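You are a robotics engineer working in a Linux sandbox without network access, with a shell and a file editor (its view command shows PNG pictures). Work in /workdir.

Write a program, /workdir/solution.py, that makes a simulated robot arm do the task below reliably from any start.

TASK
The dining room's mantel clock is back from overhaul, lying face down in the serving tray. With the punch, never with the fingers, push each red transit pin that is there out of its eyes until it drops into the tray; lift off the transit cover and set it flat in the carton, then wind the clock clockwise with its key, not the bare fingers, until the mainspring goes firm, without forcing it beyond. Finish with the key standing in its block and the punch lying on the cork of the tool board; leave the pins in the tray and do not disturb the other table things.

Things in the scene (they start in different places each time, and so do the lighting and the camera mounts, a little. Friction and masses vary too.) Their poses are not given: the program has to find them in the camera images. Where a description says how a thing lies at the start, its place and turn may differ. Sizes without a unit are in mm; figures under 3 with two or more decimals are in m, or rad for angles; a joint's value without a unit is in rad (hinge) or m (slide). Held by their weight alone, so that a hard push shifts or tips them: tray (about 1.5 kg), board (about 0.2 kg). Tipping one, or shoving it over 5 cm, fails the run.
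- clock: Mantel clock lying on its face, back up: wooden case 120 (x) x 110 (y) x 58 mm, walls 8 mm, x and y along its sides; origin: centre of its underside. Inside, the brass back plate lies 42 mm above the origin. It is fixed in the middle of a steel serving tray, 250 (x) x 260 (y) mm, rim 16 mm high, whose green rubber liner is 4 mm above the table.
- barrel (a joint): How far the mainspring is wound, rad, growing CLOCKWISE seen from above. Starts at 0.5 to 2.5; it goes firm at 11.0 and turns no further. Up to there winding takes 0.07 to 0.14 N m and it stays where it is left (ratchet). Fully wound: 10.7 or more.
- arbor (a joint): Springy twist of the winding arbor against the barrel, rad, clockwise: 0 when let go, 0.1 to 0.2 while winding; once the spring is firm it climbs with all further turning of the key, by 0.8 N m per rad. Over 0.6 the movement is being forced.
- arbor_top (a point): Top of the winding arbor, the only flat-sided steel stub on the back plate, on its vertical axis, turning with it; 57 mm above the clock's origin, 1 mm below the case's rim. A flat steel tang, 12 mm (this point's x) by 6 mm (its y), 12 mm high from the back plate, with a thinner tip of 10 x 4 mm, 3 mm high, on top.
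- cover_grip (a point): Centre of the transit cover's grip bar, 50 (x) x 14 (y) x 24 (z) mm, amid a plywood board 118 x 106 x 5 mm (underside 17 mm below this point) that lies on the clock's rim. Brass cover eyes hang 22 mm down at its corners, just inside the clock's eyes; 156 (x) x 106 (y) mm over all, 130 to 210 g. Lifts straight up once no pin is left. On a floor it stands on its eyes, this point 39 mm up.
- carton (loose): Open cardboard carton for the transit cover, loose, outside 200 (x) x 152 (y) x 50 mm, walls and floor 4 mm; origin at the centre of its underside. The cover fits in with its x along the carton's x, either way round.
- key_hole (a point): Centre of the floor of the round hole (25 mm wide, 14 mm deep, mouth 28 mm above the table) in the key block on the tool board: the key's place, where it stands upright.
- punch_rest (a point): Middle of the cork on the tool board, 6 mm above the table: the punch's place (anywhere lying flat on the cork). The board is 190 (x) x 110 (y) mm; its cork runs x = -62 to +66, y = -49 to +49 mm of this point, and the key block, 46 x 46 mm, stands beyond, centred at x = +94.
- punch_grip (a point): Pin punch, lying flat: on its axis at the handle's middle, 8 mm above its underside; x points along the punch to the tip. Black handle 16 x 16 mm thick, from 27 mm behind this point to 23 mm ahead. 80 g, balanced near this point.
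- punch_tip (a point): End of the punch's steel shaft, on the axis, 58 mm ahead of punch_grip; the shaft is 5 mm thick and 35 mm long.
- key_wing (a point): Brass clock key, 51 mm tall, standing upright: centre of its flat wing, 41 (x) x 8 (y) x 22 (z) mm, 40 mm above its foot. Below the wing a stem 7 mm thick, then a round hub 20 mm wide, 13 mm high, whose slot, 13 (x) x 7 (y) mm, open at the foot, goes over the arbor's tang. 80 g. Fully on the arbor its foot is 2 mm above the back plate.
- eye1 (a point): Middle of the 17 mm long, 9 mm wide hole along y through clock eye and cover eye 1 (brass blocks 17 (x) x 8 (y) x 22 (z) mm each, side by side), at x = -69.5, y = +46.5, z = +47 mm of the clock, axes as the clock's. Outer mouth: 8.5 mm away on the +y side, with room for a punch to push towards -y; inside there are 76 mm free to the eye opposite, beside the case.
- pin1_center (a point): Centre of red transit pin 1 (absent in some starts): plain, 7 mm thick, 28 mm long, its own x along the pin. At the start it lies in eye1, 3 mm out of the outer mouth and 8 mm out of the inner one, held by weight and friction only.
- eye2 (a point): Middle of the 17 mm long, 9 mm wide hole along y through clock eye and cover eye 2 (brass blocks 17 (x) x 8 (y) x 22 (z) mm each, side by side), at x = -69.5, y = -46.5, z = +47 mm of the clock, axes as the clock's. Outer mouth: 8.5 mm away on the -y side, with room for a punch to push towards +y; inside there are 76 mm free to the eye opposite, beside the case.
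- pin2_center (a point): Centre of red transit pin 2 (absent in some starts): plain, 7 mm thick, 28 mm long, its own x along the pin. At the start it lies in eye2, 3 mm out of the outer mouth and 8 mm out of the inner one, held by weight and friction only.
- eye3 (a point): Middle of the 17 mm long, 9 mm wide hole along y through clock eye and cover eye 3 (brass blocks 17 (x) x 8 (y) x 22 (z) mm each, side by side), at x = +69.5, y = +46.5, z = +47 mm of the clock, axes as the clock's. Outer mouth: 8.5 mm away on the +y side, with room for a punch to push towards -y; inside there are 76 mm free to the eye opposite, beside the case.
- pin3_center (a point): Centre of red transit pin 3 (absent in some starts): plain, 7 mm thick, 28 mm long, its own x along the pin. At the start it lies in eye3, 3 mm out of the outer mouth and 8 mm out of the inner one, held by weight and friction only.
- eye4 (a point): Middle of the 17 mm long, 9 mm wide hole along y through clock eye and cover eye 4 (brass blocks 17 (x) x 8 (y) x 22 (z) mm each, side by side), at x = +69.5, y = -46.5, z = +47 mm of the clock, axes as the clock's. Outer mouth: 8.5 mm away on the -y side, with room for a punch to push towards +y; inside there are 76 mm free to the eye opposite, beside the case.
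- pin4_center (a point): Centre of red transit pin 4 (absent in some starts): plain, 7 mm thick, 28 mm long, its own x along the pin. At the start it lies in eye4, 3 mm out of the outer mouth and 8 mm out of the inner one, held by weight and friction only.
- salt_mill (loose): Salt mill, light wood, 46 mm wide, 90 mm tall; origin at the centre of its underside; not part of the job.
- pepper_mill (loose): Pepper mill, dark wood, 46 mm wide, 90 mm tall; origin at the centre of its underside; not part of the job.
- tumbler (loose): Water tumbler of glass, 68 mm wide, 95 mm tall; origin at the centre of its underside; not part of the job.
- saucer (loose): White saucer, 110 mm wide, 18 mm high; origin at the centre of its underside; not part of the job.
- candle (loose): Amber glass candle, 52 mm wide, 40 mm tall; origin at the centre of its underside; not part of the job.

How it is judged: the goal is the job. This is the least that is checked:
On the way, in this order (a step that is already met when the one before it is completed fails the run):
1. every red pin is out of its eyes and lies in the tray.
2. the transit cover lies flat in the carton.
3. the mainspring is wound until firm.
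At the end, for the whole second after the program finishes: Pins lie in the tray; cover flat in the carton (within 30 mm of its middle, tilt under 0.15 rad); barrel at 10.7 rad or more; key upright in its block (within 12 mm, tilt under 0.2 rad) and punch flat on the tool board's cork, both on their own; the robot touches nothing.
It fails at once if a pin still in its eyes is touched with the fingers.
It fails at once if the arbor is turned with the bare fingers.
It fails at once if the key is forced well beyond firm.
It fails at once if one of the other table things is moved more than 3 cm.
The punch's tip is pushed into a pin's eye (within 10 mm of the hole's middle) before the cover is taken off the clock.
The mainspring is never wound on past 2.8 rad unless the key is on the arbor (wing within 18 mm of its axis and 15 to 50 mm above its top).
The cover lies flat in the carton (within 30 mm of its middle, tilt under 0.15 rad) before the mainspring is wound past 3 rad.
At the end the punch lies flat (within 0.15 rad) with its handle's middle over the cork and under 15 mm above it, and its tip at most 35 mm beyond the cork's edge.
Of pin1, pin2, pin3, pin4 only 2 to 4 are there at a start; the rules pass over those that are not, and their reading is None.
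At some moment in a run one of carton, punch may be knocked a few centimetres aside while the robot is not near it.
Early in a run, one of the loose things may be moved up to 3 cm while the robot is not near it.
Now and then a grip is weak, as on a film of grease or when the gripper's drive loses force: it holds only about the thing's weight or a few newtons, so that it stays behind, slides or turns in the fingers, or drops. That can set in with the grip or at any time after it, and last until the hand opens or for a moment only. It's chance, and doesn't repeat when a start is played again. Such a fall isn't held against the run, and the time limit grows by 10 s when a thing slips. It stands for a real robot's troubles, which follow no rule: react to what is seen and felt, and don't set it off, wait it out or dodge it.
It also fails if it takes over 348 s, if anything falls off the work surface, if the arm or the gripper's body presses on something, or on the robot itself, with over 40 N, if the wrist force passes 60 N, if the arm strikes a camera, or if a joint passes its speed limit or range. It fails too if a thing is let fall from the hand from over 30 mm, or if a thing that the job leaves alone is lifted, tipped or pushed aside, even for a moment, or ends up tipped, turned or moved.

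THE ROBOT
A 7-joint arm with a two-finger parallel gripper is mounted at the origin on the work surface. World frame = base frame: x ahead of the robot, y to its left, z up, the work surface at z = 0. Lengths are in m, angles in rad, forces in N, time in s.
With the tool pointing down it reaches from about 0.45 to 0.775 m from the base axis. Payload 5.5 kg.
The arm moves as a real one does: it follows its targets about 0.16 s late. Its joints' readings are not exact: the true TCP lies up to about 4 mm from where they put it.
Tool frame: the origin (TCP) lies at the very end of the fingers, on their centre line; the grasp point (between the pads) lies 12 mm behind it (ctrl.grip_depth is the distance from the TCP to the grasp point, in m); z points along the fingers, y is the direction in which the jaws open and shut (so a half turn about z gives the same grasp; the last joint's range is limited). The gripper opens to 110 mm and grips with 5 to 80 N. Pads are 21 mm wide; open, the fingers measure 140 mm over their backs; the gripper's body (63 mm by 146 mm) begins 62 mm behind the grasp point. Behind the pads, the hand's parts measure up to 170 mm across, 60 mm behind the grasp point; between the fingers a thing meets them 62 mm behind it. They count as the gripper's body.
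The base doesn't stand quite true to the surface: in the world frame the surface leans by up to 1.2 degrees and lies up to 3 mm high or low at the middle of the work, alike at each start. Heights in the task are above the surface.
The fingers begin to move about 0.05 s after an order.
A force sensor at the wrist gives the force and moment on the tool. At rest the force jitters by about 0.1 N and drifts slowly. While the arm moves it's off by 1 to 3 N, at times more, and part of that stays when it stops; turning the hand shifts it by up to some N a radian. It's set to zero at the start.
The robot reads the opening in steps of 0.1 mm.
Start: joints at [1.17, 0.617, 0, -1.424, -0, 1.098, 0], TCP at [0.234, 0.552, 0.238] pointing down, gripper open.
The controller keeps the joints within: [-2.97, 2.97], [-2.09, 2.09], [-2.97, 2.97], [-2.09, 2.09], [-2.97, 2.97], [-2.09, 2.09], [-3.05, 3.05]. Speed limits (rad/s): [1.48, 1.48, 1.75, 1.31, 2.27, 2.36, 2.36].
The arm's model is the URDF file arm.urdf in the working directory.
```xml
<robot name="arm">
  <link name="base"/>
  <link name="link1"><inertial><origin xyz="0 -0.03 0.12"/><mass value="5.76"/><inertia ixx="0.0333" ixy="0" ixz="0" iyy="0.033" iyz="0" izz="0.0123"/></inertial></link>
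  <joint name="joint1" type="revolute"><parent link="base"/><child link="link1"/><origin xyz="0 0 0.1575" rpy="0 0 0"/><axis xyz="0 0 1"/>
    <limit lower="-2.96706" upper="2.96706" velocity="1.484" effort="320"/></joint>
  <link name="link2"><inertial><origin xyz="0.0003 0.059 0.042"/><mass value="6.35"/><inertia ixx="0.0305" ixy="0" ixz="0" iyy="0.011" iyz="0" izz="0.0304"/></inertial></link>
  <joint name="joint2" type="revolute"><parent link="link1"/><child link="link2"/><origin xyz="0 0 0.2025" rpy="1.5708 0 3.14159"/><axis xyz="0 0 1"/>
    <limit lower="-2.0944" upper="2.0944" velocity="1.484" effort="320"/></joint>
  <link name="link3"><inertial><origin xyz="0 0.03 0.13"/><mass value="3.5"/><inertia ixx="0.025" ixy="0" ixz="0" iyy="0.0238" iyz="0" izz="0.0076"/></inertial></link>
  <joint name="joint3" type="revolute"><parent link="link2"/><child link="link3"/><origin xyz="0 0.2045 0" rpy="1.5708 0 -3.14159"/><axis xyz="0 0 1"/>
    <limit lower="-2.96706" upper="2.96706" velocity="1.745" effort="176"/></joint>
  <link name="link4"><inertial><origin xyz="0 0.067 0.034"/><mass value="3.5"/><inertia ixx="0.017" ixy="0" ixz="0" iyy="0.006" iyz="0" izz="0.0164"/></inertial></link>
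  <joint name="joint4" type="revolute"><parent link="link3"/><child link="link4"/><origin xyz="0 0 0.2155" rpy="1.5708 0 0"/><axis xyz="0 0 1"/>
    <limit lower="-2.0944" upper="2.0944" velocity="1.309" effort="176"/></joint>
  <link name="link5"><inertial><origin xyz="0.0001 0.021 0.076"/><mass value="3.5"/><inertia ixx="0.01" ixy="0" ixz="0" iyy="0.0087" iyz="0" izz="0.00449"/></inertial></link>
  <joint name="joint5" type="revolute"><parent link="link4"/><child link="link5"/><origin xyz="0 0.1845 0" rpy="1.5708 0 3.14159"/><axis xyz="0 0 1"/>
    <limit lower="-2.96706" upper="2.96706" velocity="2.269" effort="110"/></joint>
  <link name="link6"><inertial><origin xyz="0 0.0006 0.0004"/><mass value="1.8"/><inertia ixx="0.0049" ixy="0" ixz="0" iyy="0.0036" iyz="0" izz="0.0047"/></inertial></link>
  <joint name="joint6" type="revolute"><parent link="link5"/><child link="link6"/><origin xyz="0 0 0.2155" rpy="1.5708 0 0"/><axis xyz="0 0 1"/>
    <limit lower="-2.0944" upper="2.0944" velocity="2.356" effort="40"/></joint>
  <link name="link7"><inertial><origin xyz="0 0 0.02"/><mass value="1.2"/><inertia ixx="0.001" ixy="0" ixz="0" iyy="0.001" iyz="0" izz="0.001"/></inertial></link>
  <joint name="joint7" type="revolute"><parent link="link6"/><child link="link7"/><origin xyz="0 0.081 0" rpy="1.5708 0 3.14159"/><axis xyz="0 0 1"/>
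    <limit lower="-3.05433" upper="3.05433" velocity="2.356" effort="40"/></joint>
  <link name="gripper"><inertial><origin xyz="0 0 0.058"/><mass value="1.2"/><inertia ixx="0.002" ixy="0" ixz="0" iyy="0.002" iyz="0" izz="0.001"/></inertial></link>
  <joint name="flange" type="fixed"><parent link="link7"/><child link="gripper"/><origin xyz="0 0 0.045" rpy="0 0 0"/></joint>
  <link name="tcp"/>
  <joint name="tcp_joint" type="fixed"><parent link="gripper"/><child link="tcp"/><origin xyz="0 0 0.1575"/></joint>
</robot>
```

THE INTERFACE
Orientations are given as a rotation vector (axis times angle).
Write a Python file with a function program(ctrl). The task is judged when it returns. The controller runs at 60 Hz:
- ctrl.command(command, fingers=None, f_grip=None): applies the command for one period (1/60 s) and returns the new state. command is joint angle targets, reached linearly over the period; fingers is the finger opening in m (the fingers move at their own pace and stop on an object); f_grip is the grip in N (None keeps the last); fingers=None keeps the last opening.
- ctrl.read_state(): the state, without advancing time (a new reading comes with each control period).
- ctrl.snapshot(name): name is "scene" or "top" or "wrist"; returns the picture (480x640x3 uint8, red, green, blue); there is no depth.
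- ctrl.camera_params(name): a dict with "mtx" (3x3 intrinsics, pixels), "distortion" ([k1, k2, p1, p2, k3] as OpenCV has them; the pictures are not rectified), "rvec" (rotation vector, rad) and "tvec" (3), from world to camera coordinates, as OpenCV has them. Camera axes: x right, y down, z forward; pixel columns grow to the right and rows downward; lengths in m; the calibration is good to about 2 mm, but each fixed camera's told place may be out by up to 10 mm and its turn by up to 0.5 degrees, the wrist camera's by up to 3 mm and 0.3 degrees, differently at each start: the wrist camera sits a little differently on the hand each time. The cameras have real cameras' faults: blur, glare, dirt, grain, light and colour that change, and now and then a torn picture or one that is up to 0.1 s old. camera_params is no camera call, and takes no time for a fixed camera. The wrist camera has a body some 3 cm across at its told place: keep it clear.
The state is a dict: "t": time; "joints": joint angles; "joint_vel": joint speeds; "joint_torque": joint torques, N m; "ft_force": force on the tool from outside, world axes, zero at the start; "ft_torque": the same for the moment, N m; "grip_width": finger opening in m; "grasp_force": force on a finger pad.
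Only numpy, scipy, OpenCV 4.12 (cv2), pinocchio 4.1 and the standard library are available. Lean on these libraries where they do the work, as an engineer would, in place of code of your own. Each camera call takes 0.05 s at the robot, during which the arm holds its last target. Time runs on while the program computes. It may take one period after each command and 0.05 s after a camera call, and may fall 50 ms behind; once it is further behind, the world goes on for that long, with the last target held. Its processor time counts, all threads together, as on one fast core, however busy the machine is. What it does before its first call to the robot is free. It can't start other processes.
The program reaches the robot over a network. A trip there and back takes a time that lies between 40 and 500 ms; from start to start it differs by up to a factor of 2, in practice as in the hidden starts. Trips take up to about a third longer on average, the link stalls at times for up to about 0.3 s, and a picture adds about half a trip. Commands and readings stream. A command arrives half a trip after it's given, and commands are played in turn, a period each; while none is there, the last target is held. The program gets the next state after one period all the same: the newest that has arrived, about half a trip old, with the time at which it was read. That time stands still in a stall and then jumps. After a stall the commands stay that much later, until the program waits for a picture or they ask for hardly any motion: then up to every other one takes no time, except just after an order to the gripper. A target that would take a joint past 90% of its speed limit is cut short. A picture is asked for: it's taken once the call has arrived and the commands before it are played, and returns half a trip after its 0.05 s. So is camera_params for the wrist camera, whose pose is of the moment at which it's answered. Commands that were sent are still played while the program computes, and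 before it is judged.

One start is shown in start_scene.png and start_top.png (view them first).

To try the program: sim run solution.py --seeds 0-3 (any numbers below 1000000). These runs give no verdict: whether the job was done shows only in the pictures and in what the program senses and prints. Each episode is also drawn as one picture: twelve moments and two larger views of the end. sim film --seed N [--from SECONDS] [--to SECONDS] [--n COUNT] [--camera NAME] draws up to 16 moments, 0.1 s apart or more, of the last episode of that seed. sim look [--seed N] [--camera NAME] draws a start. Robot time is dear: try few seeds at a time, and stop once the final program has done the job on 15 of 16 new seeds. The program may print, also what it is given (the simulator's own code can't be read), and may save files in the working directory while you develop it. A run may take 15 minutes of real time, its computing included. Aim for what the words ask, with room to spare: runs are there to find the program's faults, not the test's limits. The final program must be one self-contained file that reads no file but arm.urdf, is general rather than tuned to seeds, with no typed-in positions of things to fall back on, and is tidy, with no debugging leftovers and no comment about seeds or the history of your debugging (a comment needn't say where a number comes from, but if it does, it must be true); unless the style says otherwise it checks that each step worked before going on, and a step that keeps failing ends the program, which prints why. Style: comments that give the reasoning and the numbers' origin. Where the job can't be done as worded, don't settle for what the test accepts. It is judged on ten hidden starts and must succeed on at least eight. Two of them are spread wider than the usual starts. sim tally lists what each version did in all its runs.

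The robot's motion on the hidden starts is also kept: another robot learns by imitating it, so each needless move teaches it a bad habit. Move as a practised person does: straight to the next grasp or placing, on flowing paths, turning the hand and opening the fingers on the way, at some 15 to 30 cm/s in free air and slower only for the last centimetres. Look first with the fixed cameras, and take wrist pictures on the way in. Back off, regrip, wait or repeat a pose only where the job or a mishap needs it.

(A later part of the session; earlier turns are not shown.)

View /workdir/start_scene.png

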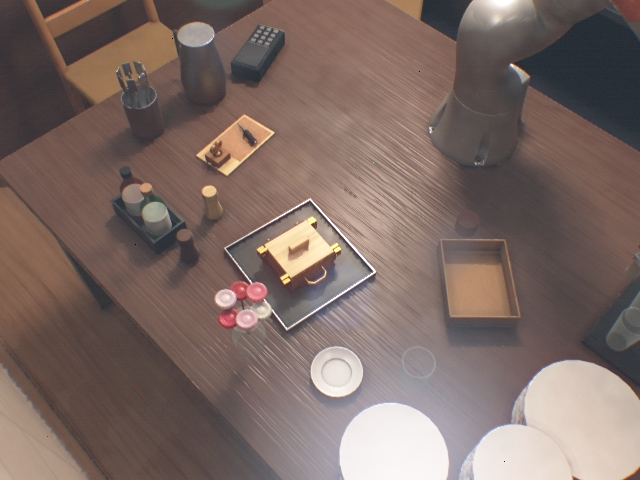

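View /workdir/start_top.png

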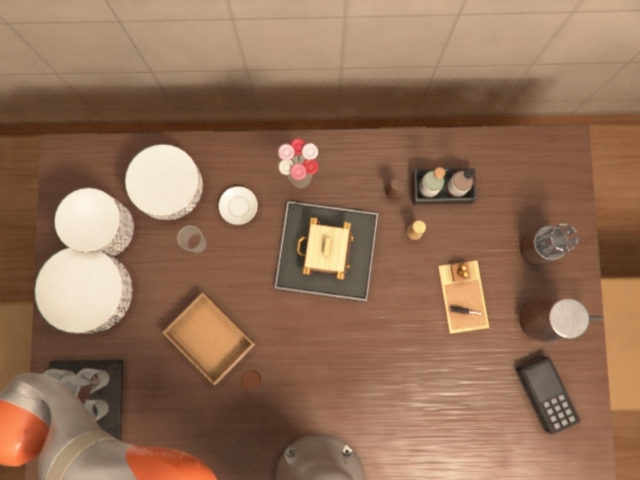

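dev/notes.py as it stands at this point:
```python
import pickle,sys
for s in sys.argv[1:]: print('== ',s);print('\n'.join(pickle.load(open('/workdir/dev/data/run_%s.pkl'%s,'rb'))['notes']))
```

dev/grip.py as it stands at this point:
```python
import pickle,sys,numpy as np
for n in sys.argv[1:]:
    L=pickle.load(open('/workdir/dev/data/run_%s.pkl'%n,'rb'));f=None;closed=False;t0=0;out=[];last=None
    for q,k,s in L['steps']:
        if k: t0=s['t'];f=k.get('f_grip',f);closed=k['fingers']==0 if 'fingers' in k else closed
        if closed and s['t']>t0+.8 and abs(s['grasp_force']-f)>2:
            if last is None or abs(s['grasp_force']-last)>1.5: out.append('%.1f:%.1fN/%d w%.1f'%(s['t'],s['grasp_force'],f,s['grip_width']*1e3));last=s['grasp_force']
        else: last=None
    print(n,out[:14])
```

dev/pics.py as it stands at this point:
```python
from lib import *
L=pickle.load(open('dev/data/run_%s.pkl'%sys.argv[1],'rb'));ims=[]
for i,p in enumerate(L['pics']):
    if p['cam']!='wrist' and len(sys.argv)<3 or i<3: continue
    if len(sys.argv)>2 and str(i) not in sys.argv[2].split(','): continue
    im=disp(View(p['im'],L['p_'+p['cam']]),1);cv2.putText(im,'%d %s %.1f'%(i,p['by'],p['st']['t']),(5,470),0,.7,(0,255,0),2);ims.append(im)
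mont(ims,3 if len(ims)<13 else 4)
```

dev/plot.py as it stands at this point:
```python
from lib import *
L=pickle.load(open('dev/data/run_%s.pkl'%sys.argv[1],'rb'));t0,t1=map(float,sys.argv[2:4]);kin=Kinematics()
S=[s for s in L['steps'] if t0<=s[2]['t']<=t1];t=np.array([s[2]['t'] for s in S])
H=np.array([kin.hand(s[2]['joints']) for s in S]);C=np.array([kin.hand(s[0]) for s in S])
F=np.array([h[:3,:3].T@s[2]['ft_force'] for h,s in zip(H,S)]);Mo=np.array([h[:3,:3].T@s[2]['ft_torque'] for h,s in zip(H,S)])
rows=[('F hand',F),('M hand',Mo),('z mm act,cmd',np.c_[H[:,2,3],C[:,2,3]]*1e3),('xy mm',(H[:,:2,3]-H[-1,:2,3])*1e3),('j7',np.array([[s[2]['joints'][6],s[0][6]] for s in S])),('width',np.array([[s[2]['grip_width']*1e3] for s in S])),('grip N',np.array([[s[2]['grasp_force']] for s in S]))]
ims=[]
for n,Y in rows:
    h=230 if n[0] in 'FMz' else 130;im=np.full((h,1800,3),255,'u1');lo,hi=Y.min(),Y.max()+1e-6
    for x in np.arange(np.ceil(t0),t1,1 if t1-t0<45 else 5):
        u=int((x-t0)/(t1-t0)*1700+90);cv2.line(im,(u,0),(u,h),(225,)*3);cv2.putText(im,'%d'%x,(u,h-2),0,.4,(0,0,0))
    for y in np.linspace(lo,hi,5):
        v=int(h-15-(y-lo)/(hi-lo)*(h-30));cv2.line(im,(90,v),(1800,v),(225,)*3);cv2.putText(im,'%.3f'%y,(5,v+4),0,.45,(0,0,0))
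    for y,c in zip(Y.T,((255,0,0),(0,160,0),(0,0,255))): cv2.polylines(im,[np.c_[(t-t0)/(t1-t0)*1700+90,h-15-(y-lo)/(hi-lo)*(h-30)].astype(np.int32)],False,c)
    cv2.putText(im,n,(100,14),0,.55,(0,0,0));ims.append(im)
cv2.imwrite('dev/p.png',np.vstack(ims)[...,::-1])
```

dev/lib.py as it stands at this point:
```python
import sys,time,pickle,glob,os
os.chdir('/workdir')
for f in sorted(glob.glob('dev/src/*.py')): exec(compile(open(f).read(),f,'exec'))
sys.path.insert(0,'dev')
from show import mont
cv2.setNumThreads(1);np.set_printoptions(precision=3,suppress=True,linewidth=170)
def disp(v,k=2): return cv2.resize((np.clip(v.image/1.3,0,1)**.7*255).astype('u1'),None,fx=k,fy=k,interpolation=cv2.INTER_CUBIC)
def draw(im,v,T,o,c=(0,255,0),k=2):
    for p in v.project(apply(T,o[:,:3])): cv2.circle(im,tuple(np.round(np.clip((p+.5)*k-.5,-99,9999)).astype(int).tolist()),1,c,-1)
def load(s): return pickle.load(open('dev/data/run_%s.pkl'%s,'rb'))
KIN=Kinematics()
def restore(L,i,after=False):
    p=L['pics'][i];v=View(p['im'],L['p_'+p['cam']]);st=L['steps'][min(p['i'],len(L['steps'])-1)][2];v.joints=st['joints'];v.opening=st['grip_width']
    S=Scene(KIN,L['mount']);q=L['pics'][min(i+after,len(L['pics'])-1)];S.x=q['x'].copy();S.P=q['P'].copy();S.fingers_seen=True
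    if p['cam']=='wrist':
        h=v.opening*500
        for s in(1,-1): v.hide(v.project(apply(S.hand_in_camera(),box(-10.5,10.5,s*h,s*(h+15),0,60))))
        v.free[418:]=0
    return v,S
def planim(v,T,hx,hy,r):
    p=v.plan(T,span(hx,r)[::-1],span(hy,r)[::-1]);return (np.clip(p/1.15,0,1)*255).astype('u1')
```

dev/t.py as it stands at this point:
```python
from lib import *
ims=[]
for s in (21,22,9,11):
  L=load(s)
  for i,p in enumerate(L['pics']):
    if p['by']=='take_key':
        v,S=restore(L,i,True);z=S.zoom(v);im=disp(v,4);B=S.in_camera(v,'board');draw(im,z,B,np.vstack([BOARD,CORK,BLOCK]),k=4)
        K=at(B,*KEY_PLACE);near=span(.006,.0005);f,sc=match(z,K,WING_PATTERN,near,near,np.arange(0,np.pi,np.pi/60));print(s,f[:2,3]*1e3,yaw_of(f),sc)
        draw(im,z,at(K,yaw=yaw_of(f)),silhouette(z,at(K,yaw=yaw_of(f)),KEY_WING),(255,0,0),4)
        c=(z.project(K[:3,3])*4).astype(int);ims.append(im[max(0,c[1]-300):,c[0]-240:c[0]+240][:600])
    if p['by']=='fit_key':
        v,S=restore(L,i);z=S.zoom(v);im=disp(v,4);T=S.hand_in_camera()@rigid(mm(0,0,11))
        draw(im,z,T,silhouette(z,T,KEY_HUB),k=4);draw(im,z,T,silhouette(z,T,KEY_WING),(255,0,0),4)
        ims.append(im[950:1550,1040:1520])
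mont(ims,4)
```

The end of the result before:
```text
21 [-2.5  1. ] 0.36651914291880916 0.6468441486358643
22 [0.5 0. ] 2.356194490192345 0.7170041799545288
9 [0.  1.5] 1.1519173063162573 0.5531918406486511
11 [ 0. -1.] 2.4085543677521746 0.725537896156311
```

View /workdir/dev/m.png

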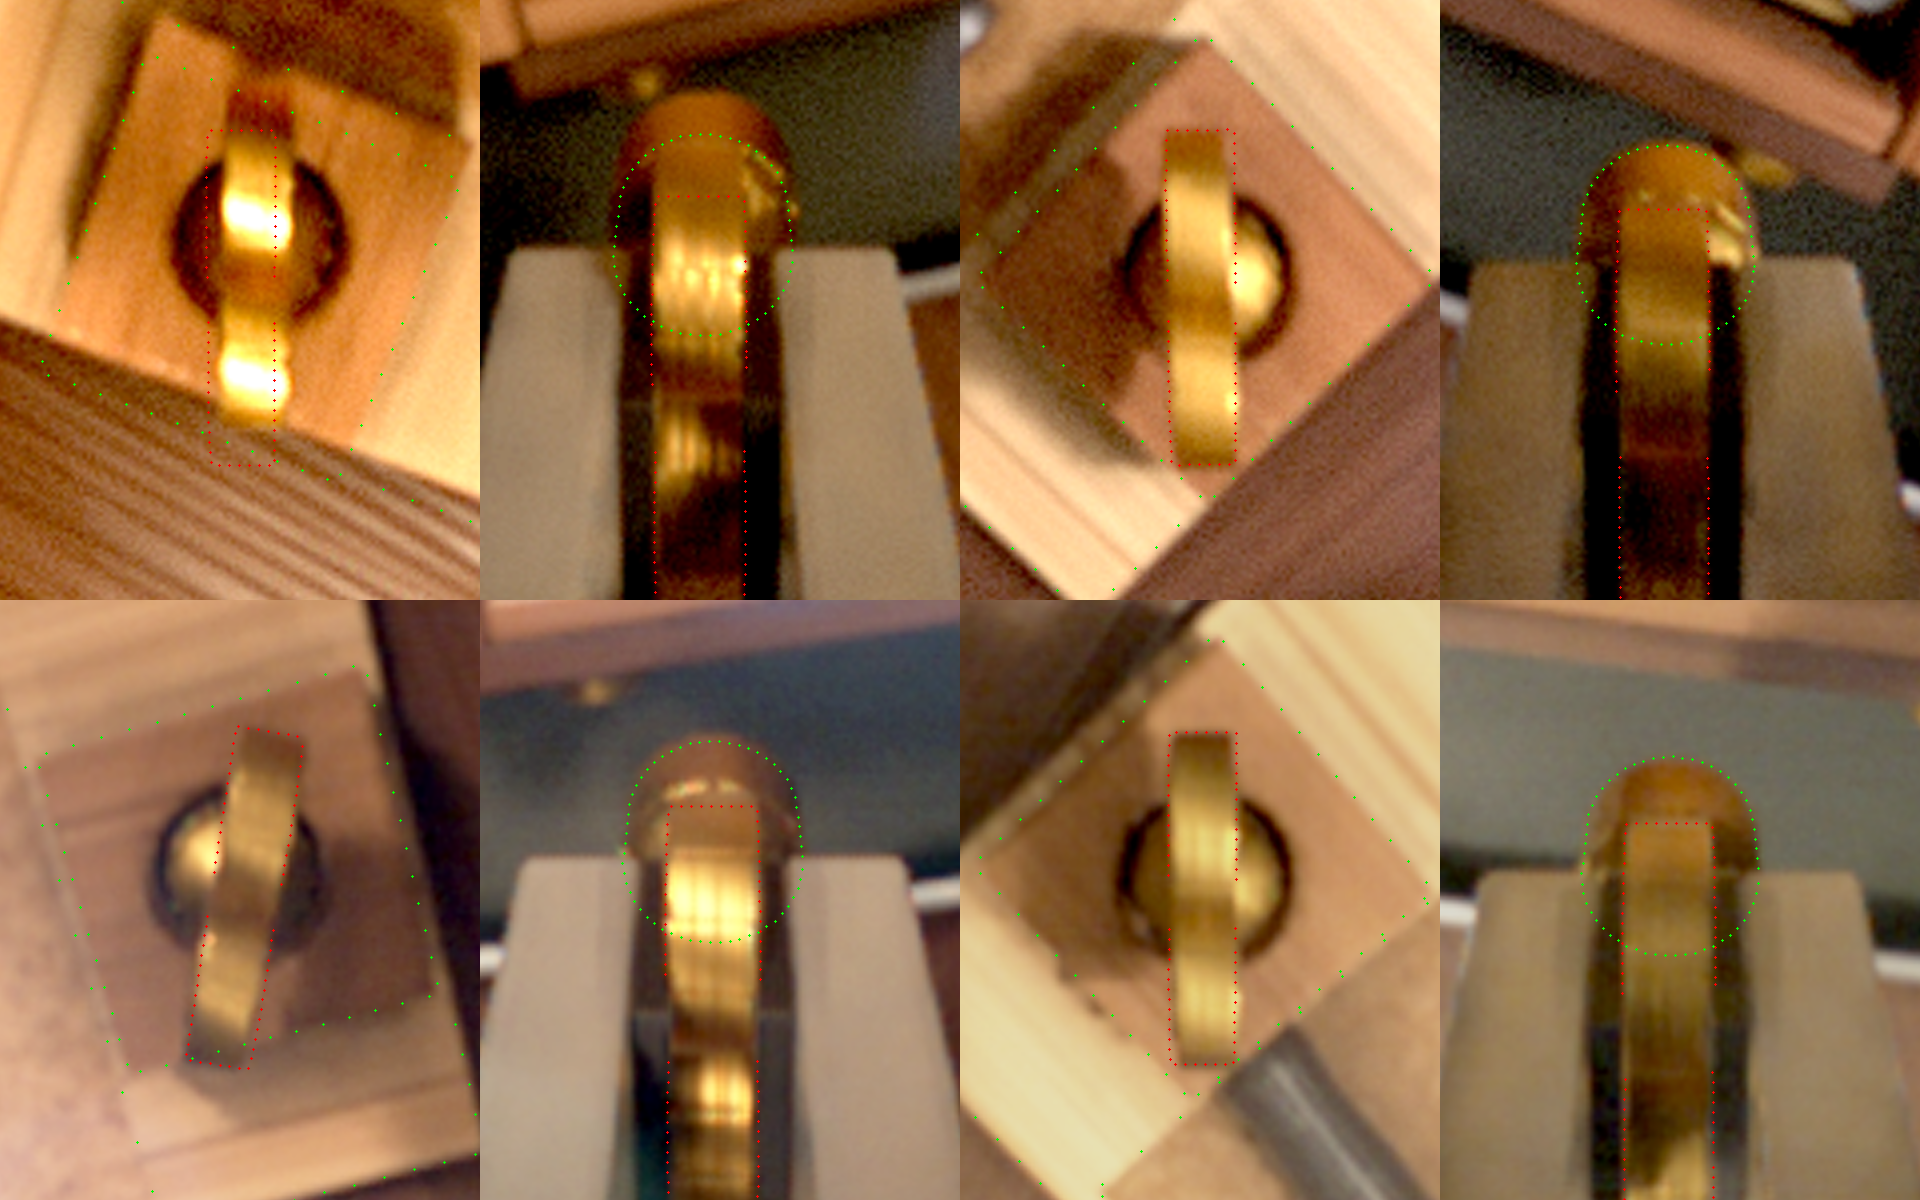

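```bash
cd /workdir/dev; python3 notes.py 28 | head -70; python3 grip.py 28; python3 pics.py 28 3,4,5,6,7,8,9,10,11; python3 plot.py 28 8 30
```

View /workdir/dev/m.png

View /workdir/dev/p.png

```text
==  28
   1.1 survey  -> None
   6.8 see board 0.035 0.100 -> True
   6.8 find_wing  -> (0.052, 0.508)
   6.8 find_punch 0.080 -> (T[  0.8 -13.9   8. ] yaw -0.003, 0.460)
   6.8 see_punch 0.080 -> T[ 400.6 -342.4   13. ] yaw 0.310
   6.8 punch_grip  -> T[ 400.6 -342.4    8. ] yaw 0.310
   8.8 lower 65 -> 0.000
   9.1 grasp 0.016 -> True
   9.1 take_punch  -> None
  12.2 measure_slide 0 -> (-1.000, 0.537)
  12.2 see clock 0.035 0.100 -> True
  12.2 pin_redness (-1, 1) -> 0.110
  12.2 pin_redness (1, 1) -> 0.093
  12.2 pin_redness (-1, -1) -> 0.191
  12.2 pin_redness (1, -1) -> 0.068
  14.0 measure_slide -1.000 -> (-0.700, 0.381)
  14.0 see clock 0.004 0.000 -> True
  14.0 pin_redness (1, 1) -> 0.128
  15.5 measure_slide -1.000 -> (-1.100, 0.683)
  15.5 see clock 0.012 0.000 -> True
  17.1 measure_slide -1.000 -> (-1.100, 0.693)
         low share 0.55 of 82
  17.1 see clock 0.012 0.000 -> False
  17.9 measure_slide -1.000 -> (-1.100, 0.705)
  17.9 see clock 0.012 0.000 -> True
  18.9 push_pin RAISED Slipped('the punch does not enter the eye')
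  18.9 push_pins RAISED Slipped('the punch does not enter the eye')
  22.3 lower 60 -> 0.000
  22.5 lay_punch  -> None
  22.5 recover_punch  -> None
  24.2 see board 0.015 0.050 -> True
         low share 0.68 of 130
  24.2 find_punch 0.080 -> (T[-0.7  0.1  8. ] yaw 0.016, 0.523)
  24.2 see_punch 0.080 -> T[ 402.2 -329.    13. ] yaw 0.319
  24.2 punch_grip  -> T[ 402.2 -328.9    8. ] yaw 0.319
  26.0 lower 65 -> 0.000
  26.4 grasp 0.016 -> True
  26.4 take_punch  -> None
  29.4 measure_slide 0 -> (-0.400, 0.552)
  29.4 see clock 0.035 0.100 -> True
  29.4 pin_redness (-1, 1) -> 0.110
  29.4 pin_redness (1, 1) -> 0.093
  29.4 pin_redness (1, -1) -> 0.071
  29.4 pin_redness (-1, -1) -> 0.193
  31.2 measure_slide -0.400 -> (-0.300, 0.677)
  31.2 see clock 0.004 0.000 -> True
  31.2 pin_redness (-1, 1) -> 0.292
  32.9 push_pin (-1, 1) -> None
  35.0 measure_slide -0.400 -> (0.500, 0.646)
  35.0 see clock 0.004 0.000 -> True
  35.0 pin_redness (1, 1) -> 0.118
  36.5 measure_slide -0.400 -> (-0.400, 0.664)
         low share 0.41 of 63
  36.5 see clock 0.012 0.000 -> False
  37.2 measure_slide -0.400 -> (-0.300, 0.657)
  37.2 see clock 0.012 0.000 -> True
  38.7 measure_slide -0.400 -> (-0.300, 0.688)
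         low share 0.24 of 68
  38.7 see clock 0.012 0.000 -> False
  39.3 measure_slide -0.400 -> (-0.300, 0.697)
  39.3 see clock 0.012 0.000 -> True
  40.1 push_pin RAISED Slipped('the punch does not enter the eye')
  40.1 push_pins RAISED Slipped('the punch does not enter the eye')
  43.7 lower 60 -> 0.000
  43.9 lay_punch  -> None
  43.9 recover_punch  -> None
  45.6 see board 0.015 0.050 -> True
         low share 0.62 of 130
  45.6 find_punch 0.080 -> (T[0.1 2.4 8. ] yaw 0.004, 0.542)
28 []
```

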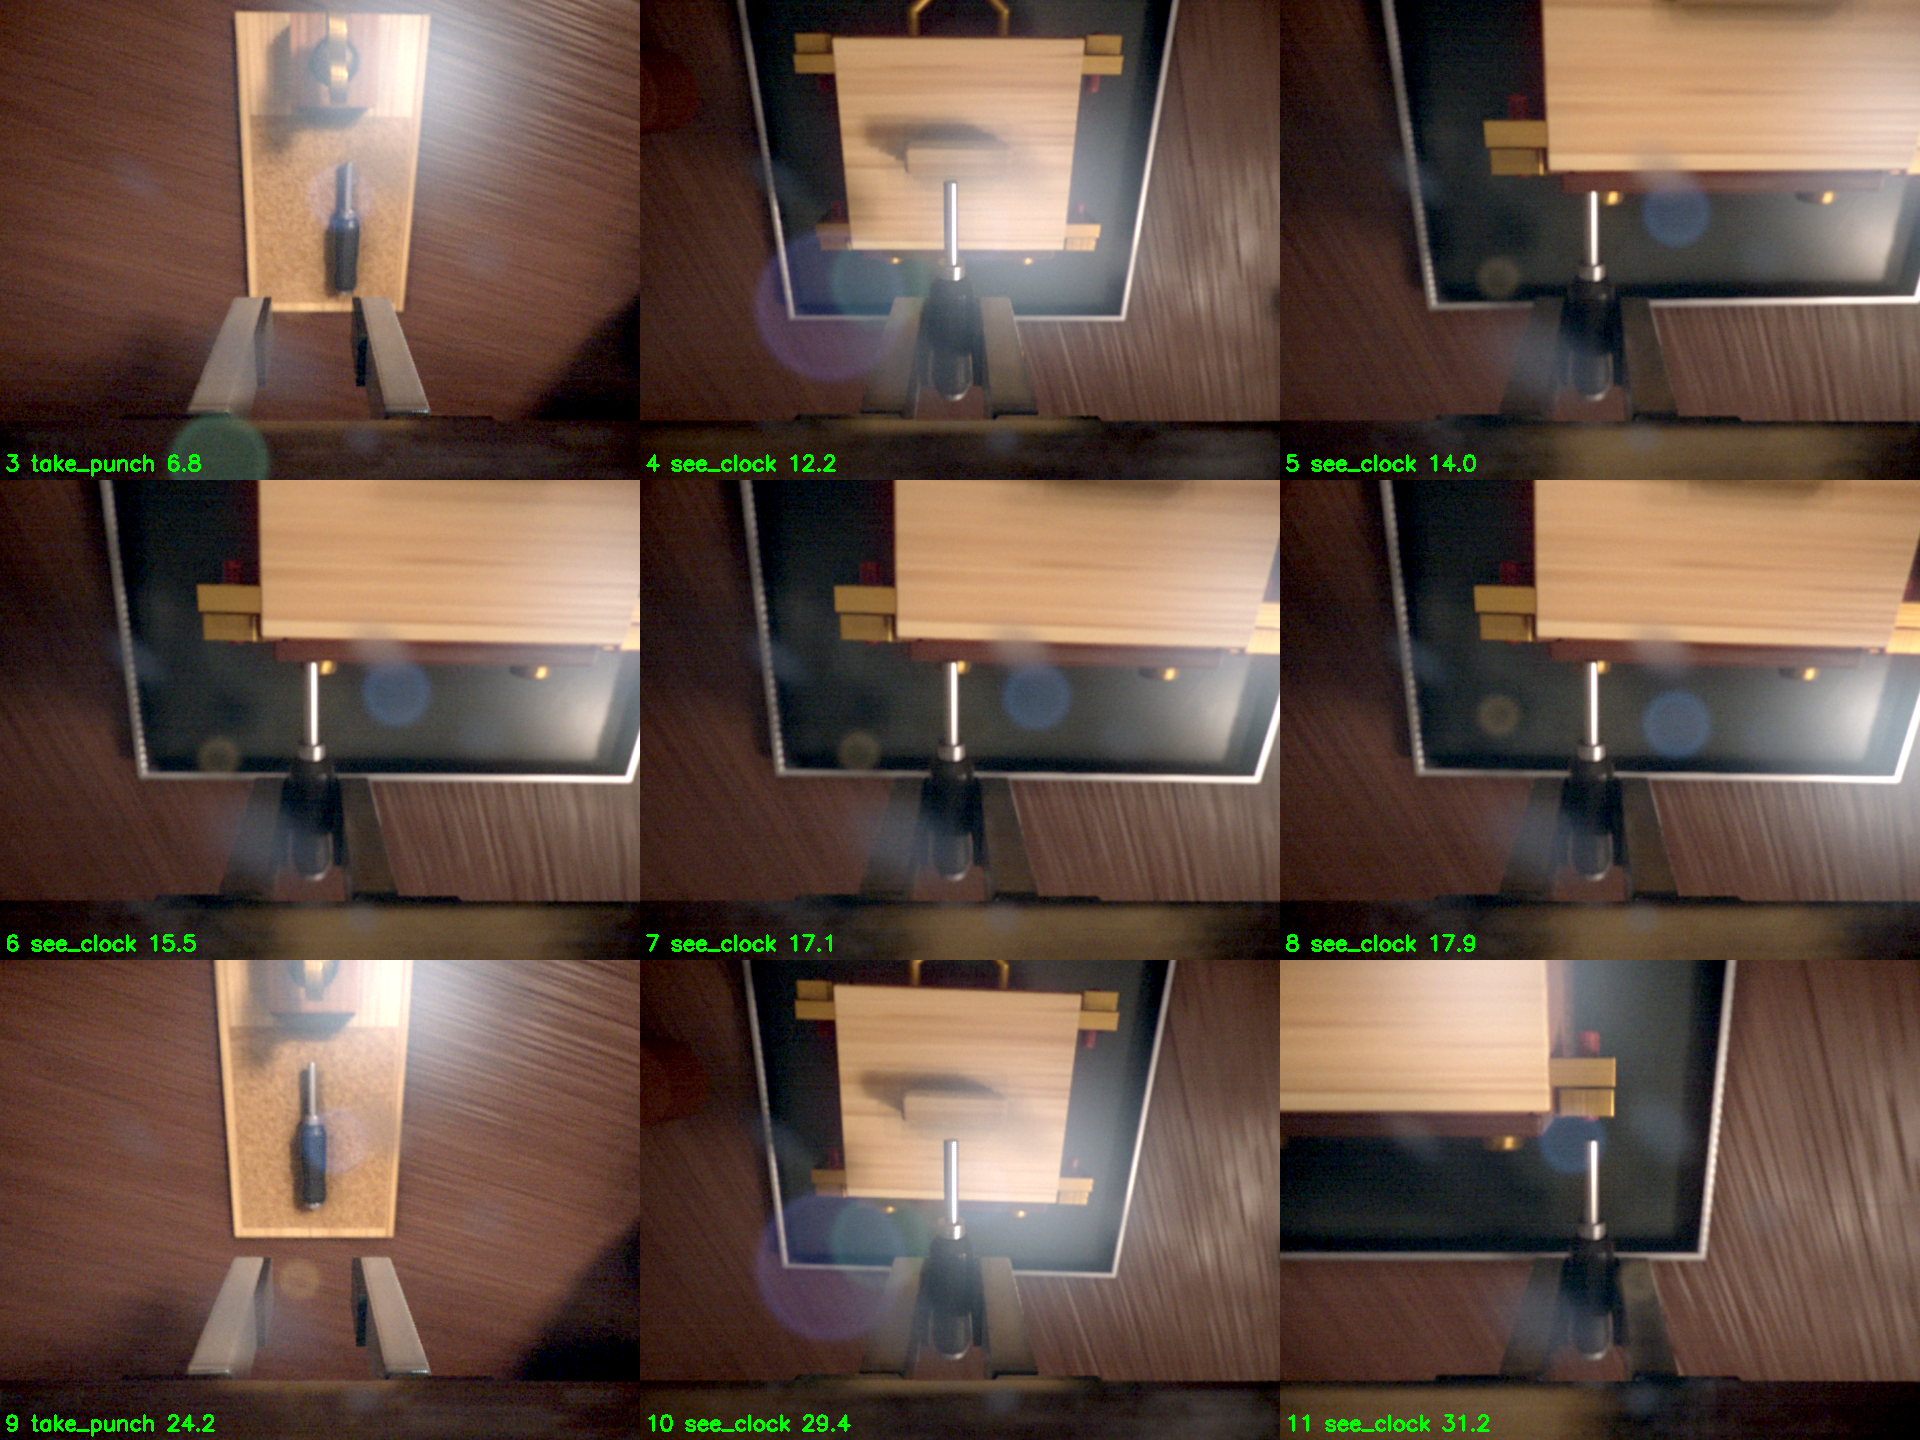

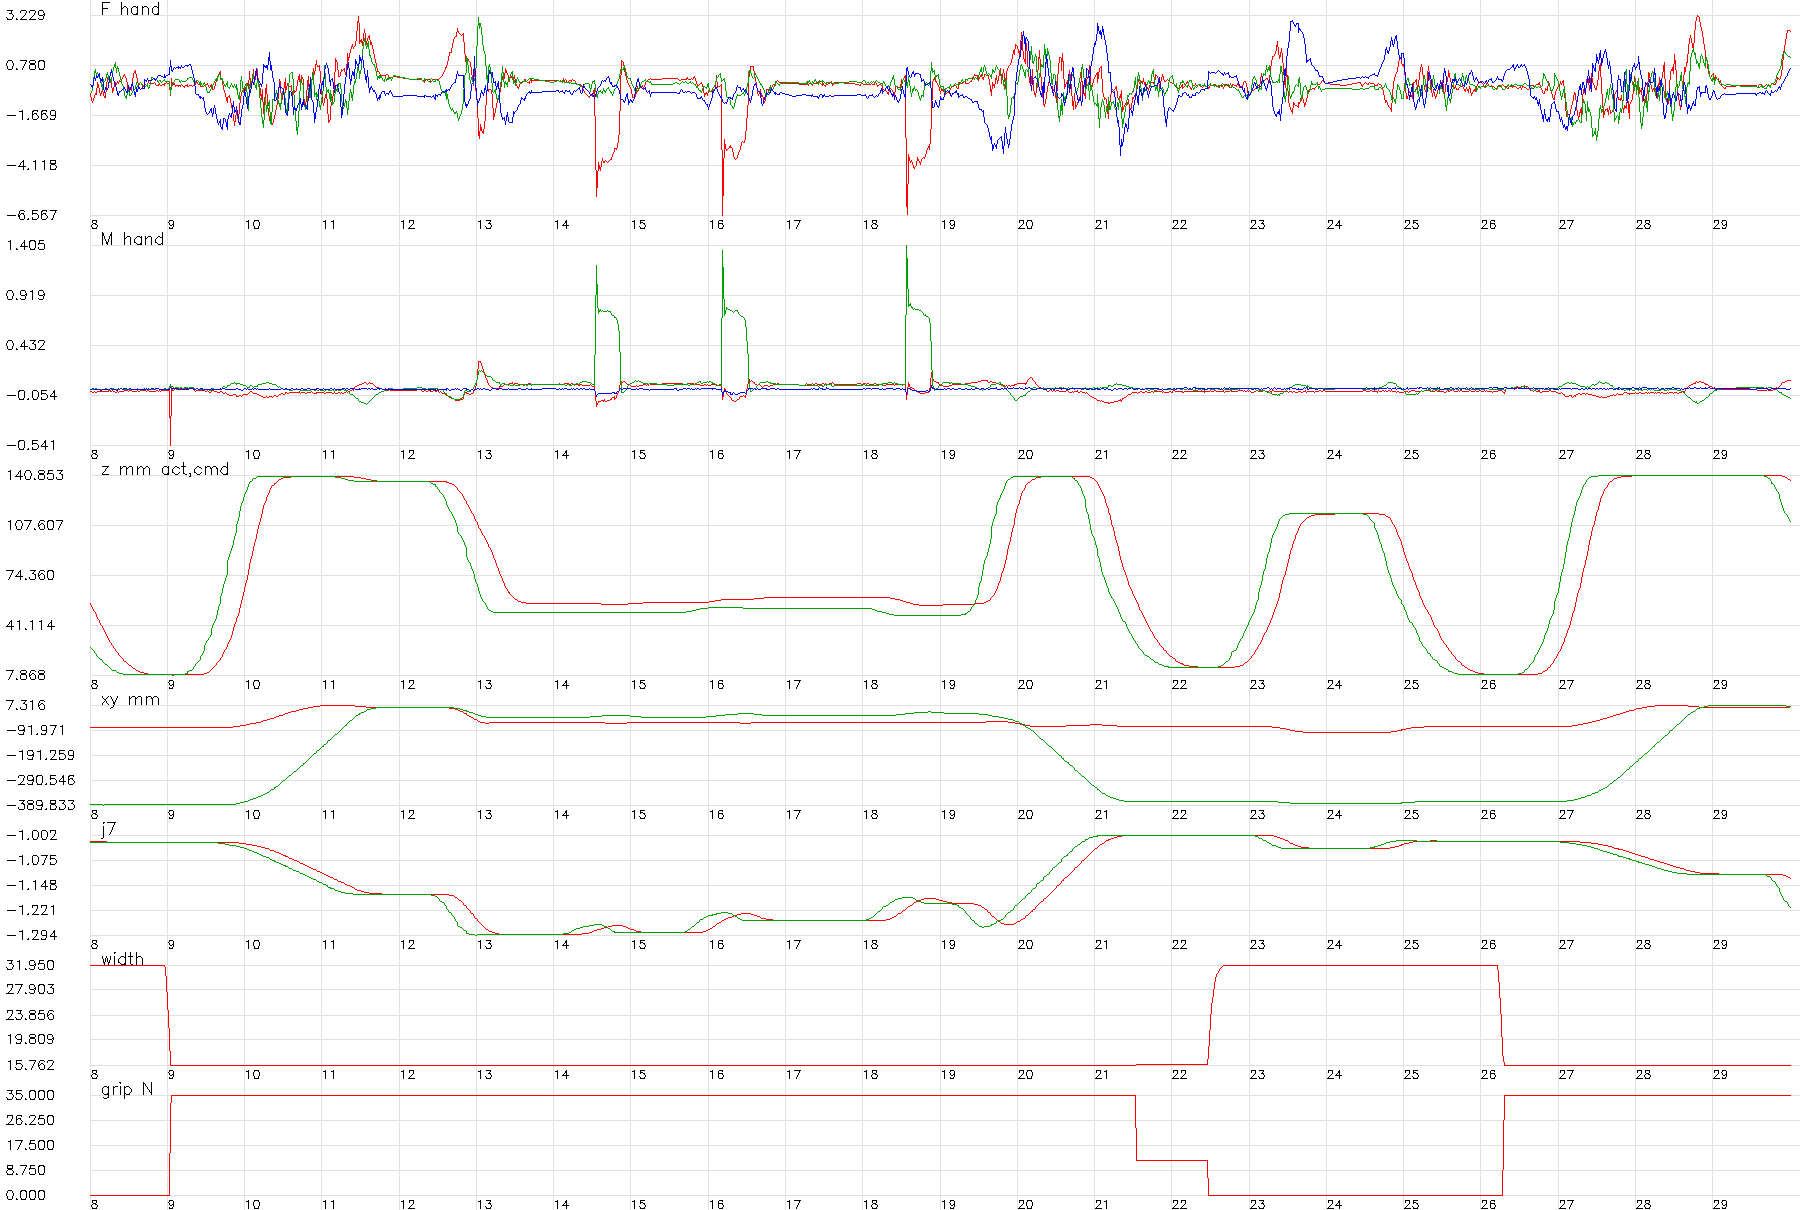

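```bash
cd /workdir/dev; cat > t.py <<'E'
from lib import *
L=load(28)
for t in (12.2,14,15.4,31.2,35):
    s=min(L['steps'],key=lambda s:abs(s[2]['t']-t));print(s[0],s[2]['joints'],KIN.hand(s[0])[:3,3],np.hypot(*KIN.hand(s[0])[:2,3]))
for sd in (6,7,8,9,11,18,21,22,28):
    L=load(sd);Q=np.array([s[0] for s in L['steps']]);x=L['pics'][-1]['x'];print(sd,Q[:,3].min(),Q[:,3].max(),Q[:,5].max(),[round(np.hypot(*x[i:i+2]),3) for i in (16,20,24)],x[16:20])
q=np.array([0,.6,0,-1.4,0,1.1,0.])
for z in (.008,.04,.05,.08,.14,.2):
  for r in (.36,.38,.40,.42,.44,.46,.74,.78,.8,.82):
    try: print('%.2f'%KIN.solve(placed((r,0,z)),KIN.solve(placed((.6,0,z)),q))[3],end=' ')
    except Exception: print('x',end=' ')
  print(z)
E
python3 t.py
```

```text
[ 0.091  0.543  0.    -1.874  0.01   0.727 -1.175] [ 0.091  0.543  0.    -1.875  0.01   0.727 -1.175] [0.479 0.045 0.137] 0.48115741031169357
[ 0.002  0.618  0.    -2.132  0.041  0.395 -1.292] [ 0.002  0.618  0.    -2.094  0.041  0.395 -1.292] [0.395 0.005 0.049] 0.3951466510465142
[ 0.004  0.617  0.    -2.133  0.039  0.396 -1.288] [ 0.004  0.617  0.    -2.094  0.039  0.396 -1.288] [0.394 0.006 0.049] 0.3944668553719497
[-0.061  0.772  0.    -1.765  0.025  0.609 -1.256] [-0.061  0.772  0.    -1.765  0.025  0.609 -1.256] [ 0.518 -0.027  0.048] 0.519076360087851
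[ 0.055  0.611  0.    -2.148  0.04   0.386 -1.155] [ 0.055  0.611 -0.    -2.094  0.04   0.387 -1.155] [0.389 0.026 0.05 ] 0.3896520385489461
6 -1.85197950521085 -1.2495826689362557 1.0983426010629187 [np.float64(0.562), np.float64(0.503), np.float64(0.611)] [ 0.557  0.074  0.008 -0.079]
7 -2.0655996690944884 -1.1030006296601178 1.098262190714997 [np.float64(0.596), np.float64(0.598), np.float64(0.422)] [ 0.596 -0.007  0.007  2.958]
8 -1.8179712751394606 -0.9656262981547766 1.2202988524444227 [np.float64(0.568), np.float64(0.556), np.float64(0.715)] [0.562 0.088 0.007 0.211]
9 -1.809927671721987 -1.1193593869093916 1.0983242168106102 [np.float64(0.592), np.float64(0.578), np.float64(0.556)] [ 0.592 -0.003  0.007  0.203]
11 -1.9172992234931343 -1.0209888412636074 1.1144501842695147 [np.float64(0.607), np.float64(0.535), np.float64(0.473)] [ 0.601 -0.079  0.005  2.786]
18 -2.0394591967861295 -0.9497912064264856 1.1323408293746662 [np.float64(0.608), np.float64(0.474), np.float64(0.456)] [0.603 0.074 0.008 2.86 ]
21 -2.013372952777125 -0.7799449867247942 1.2115311145836918 [np.float64(0.633), np.float64(0.45), np.float64(0.552)] [0.624 0.106 0.008 2.863]
22 -1.7801760703666845 -0.9994303585696821 1.125120037195518 [np.float64(0.588), np.float64(0.576), np.float64(0.607)] [0.587 0.017 0.007 0.116]
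28 -2.162260734646037 -1.4244151141310764 1.0983199071314431 [np.float64(0.524), np.float64(0.526), np.float64(0.535)] [0.507 0.135 0.008 2.628]
-2.22 -2.16 -2.11 -2.05 -1.99 -1.94 -0.87 -0.60 -0.41 x 0.008
-2.23 -2.17 -2.12 -2.06 -2.01 -1.95 -0.89 -0.62 -0.43 x 0.04
-2.23 -2.18 -2.12 -2.06 -2.01 -1.95 -0.89 -0.62 -0.44 x 0.05
-2.23 -2.18 -2.12 -2.07 -2.01 -1.95 -0.89 -0.63 -0.44 x 0.08
-2.22 -2.16 -2.11 -2.05 -2.00 -1.94 -0.88 -0.61 -0.41 x 0.14
-2.18 -2.12 -2.07 -2.02 -1.96 -1.90 -0.83 -0.55 -0.32 x 0.2
```

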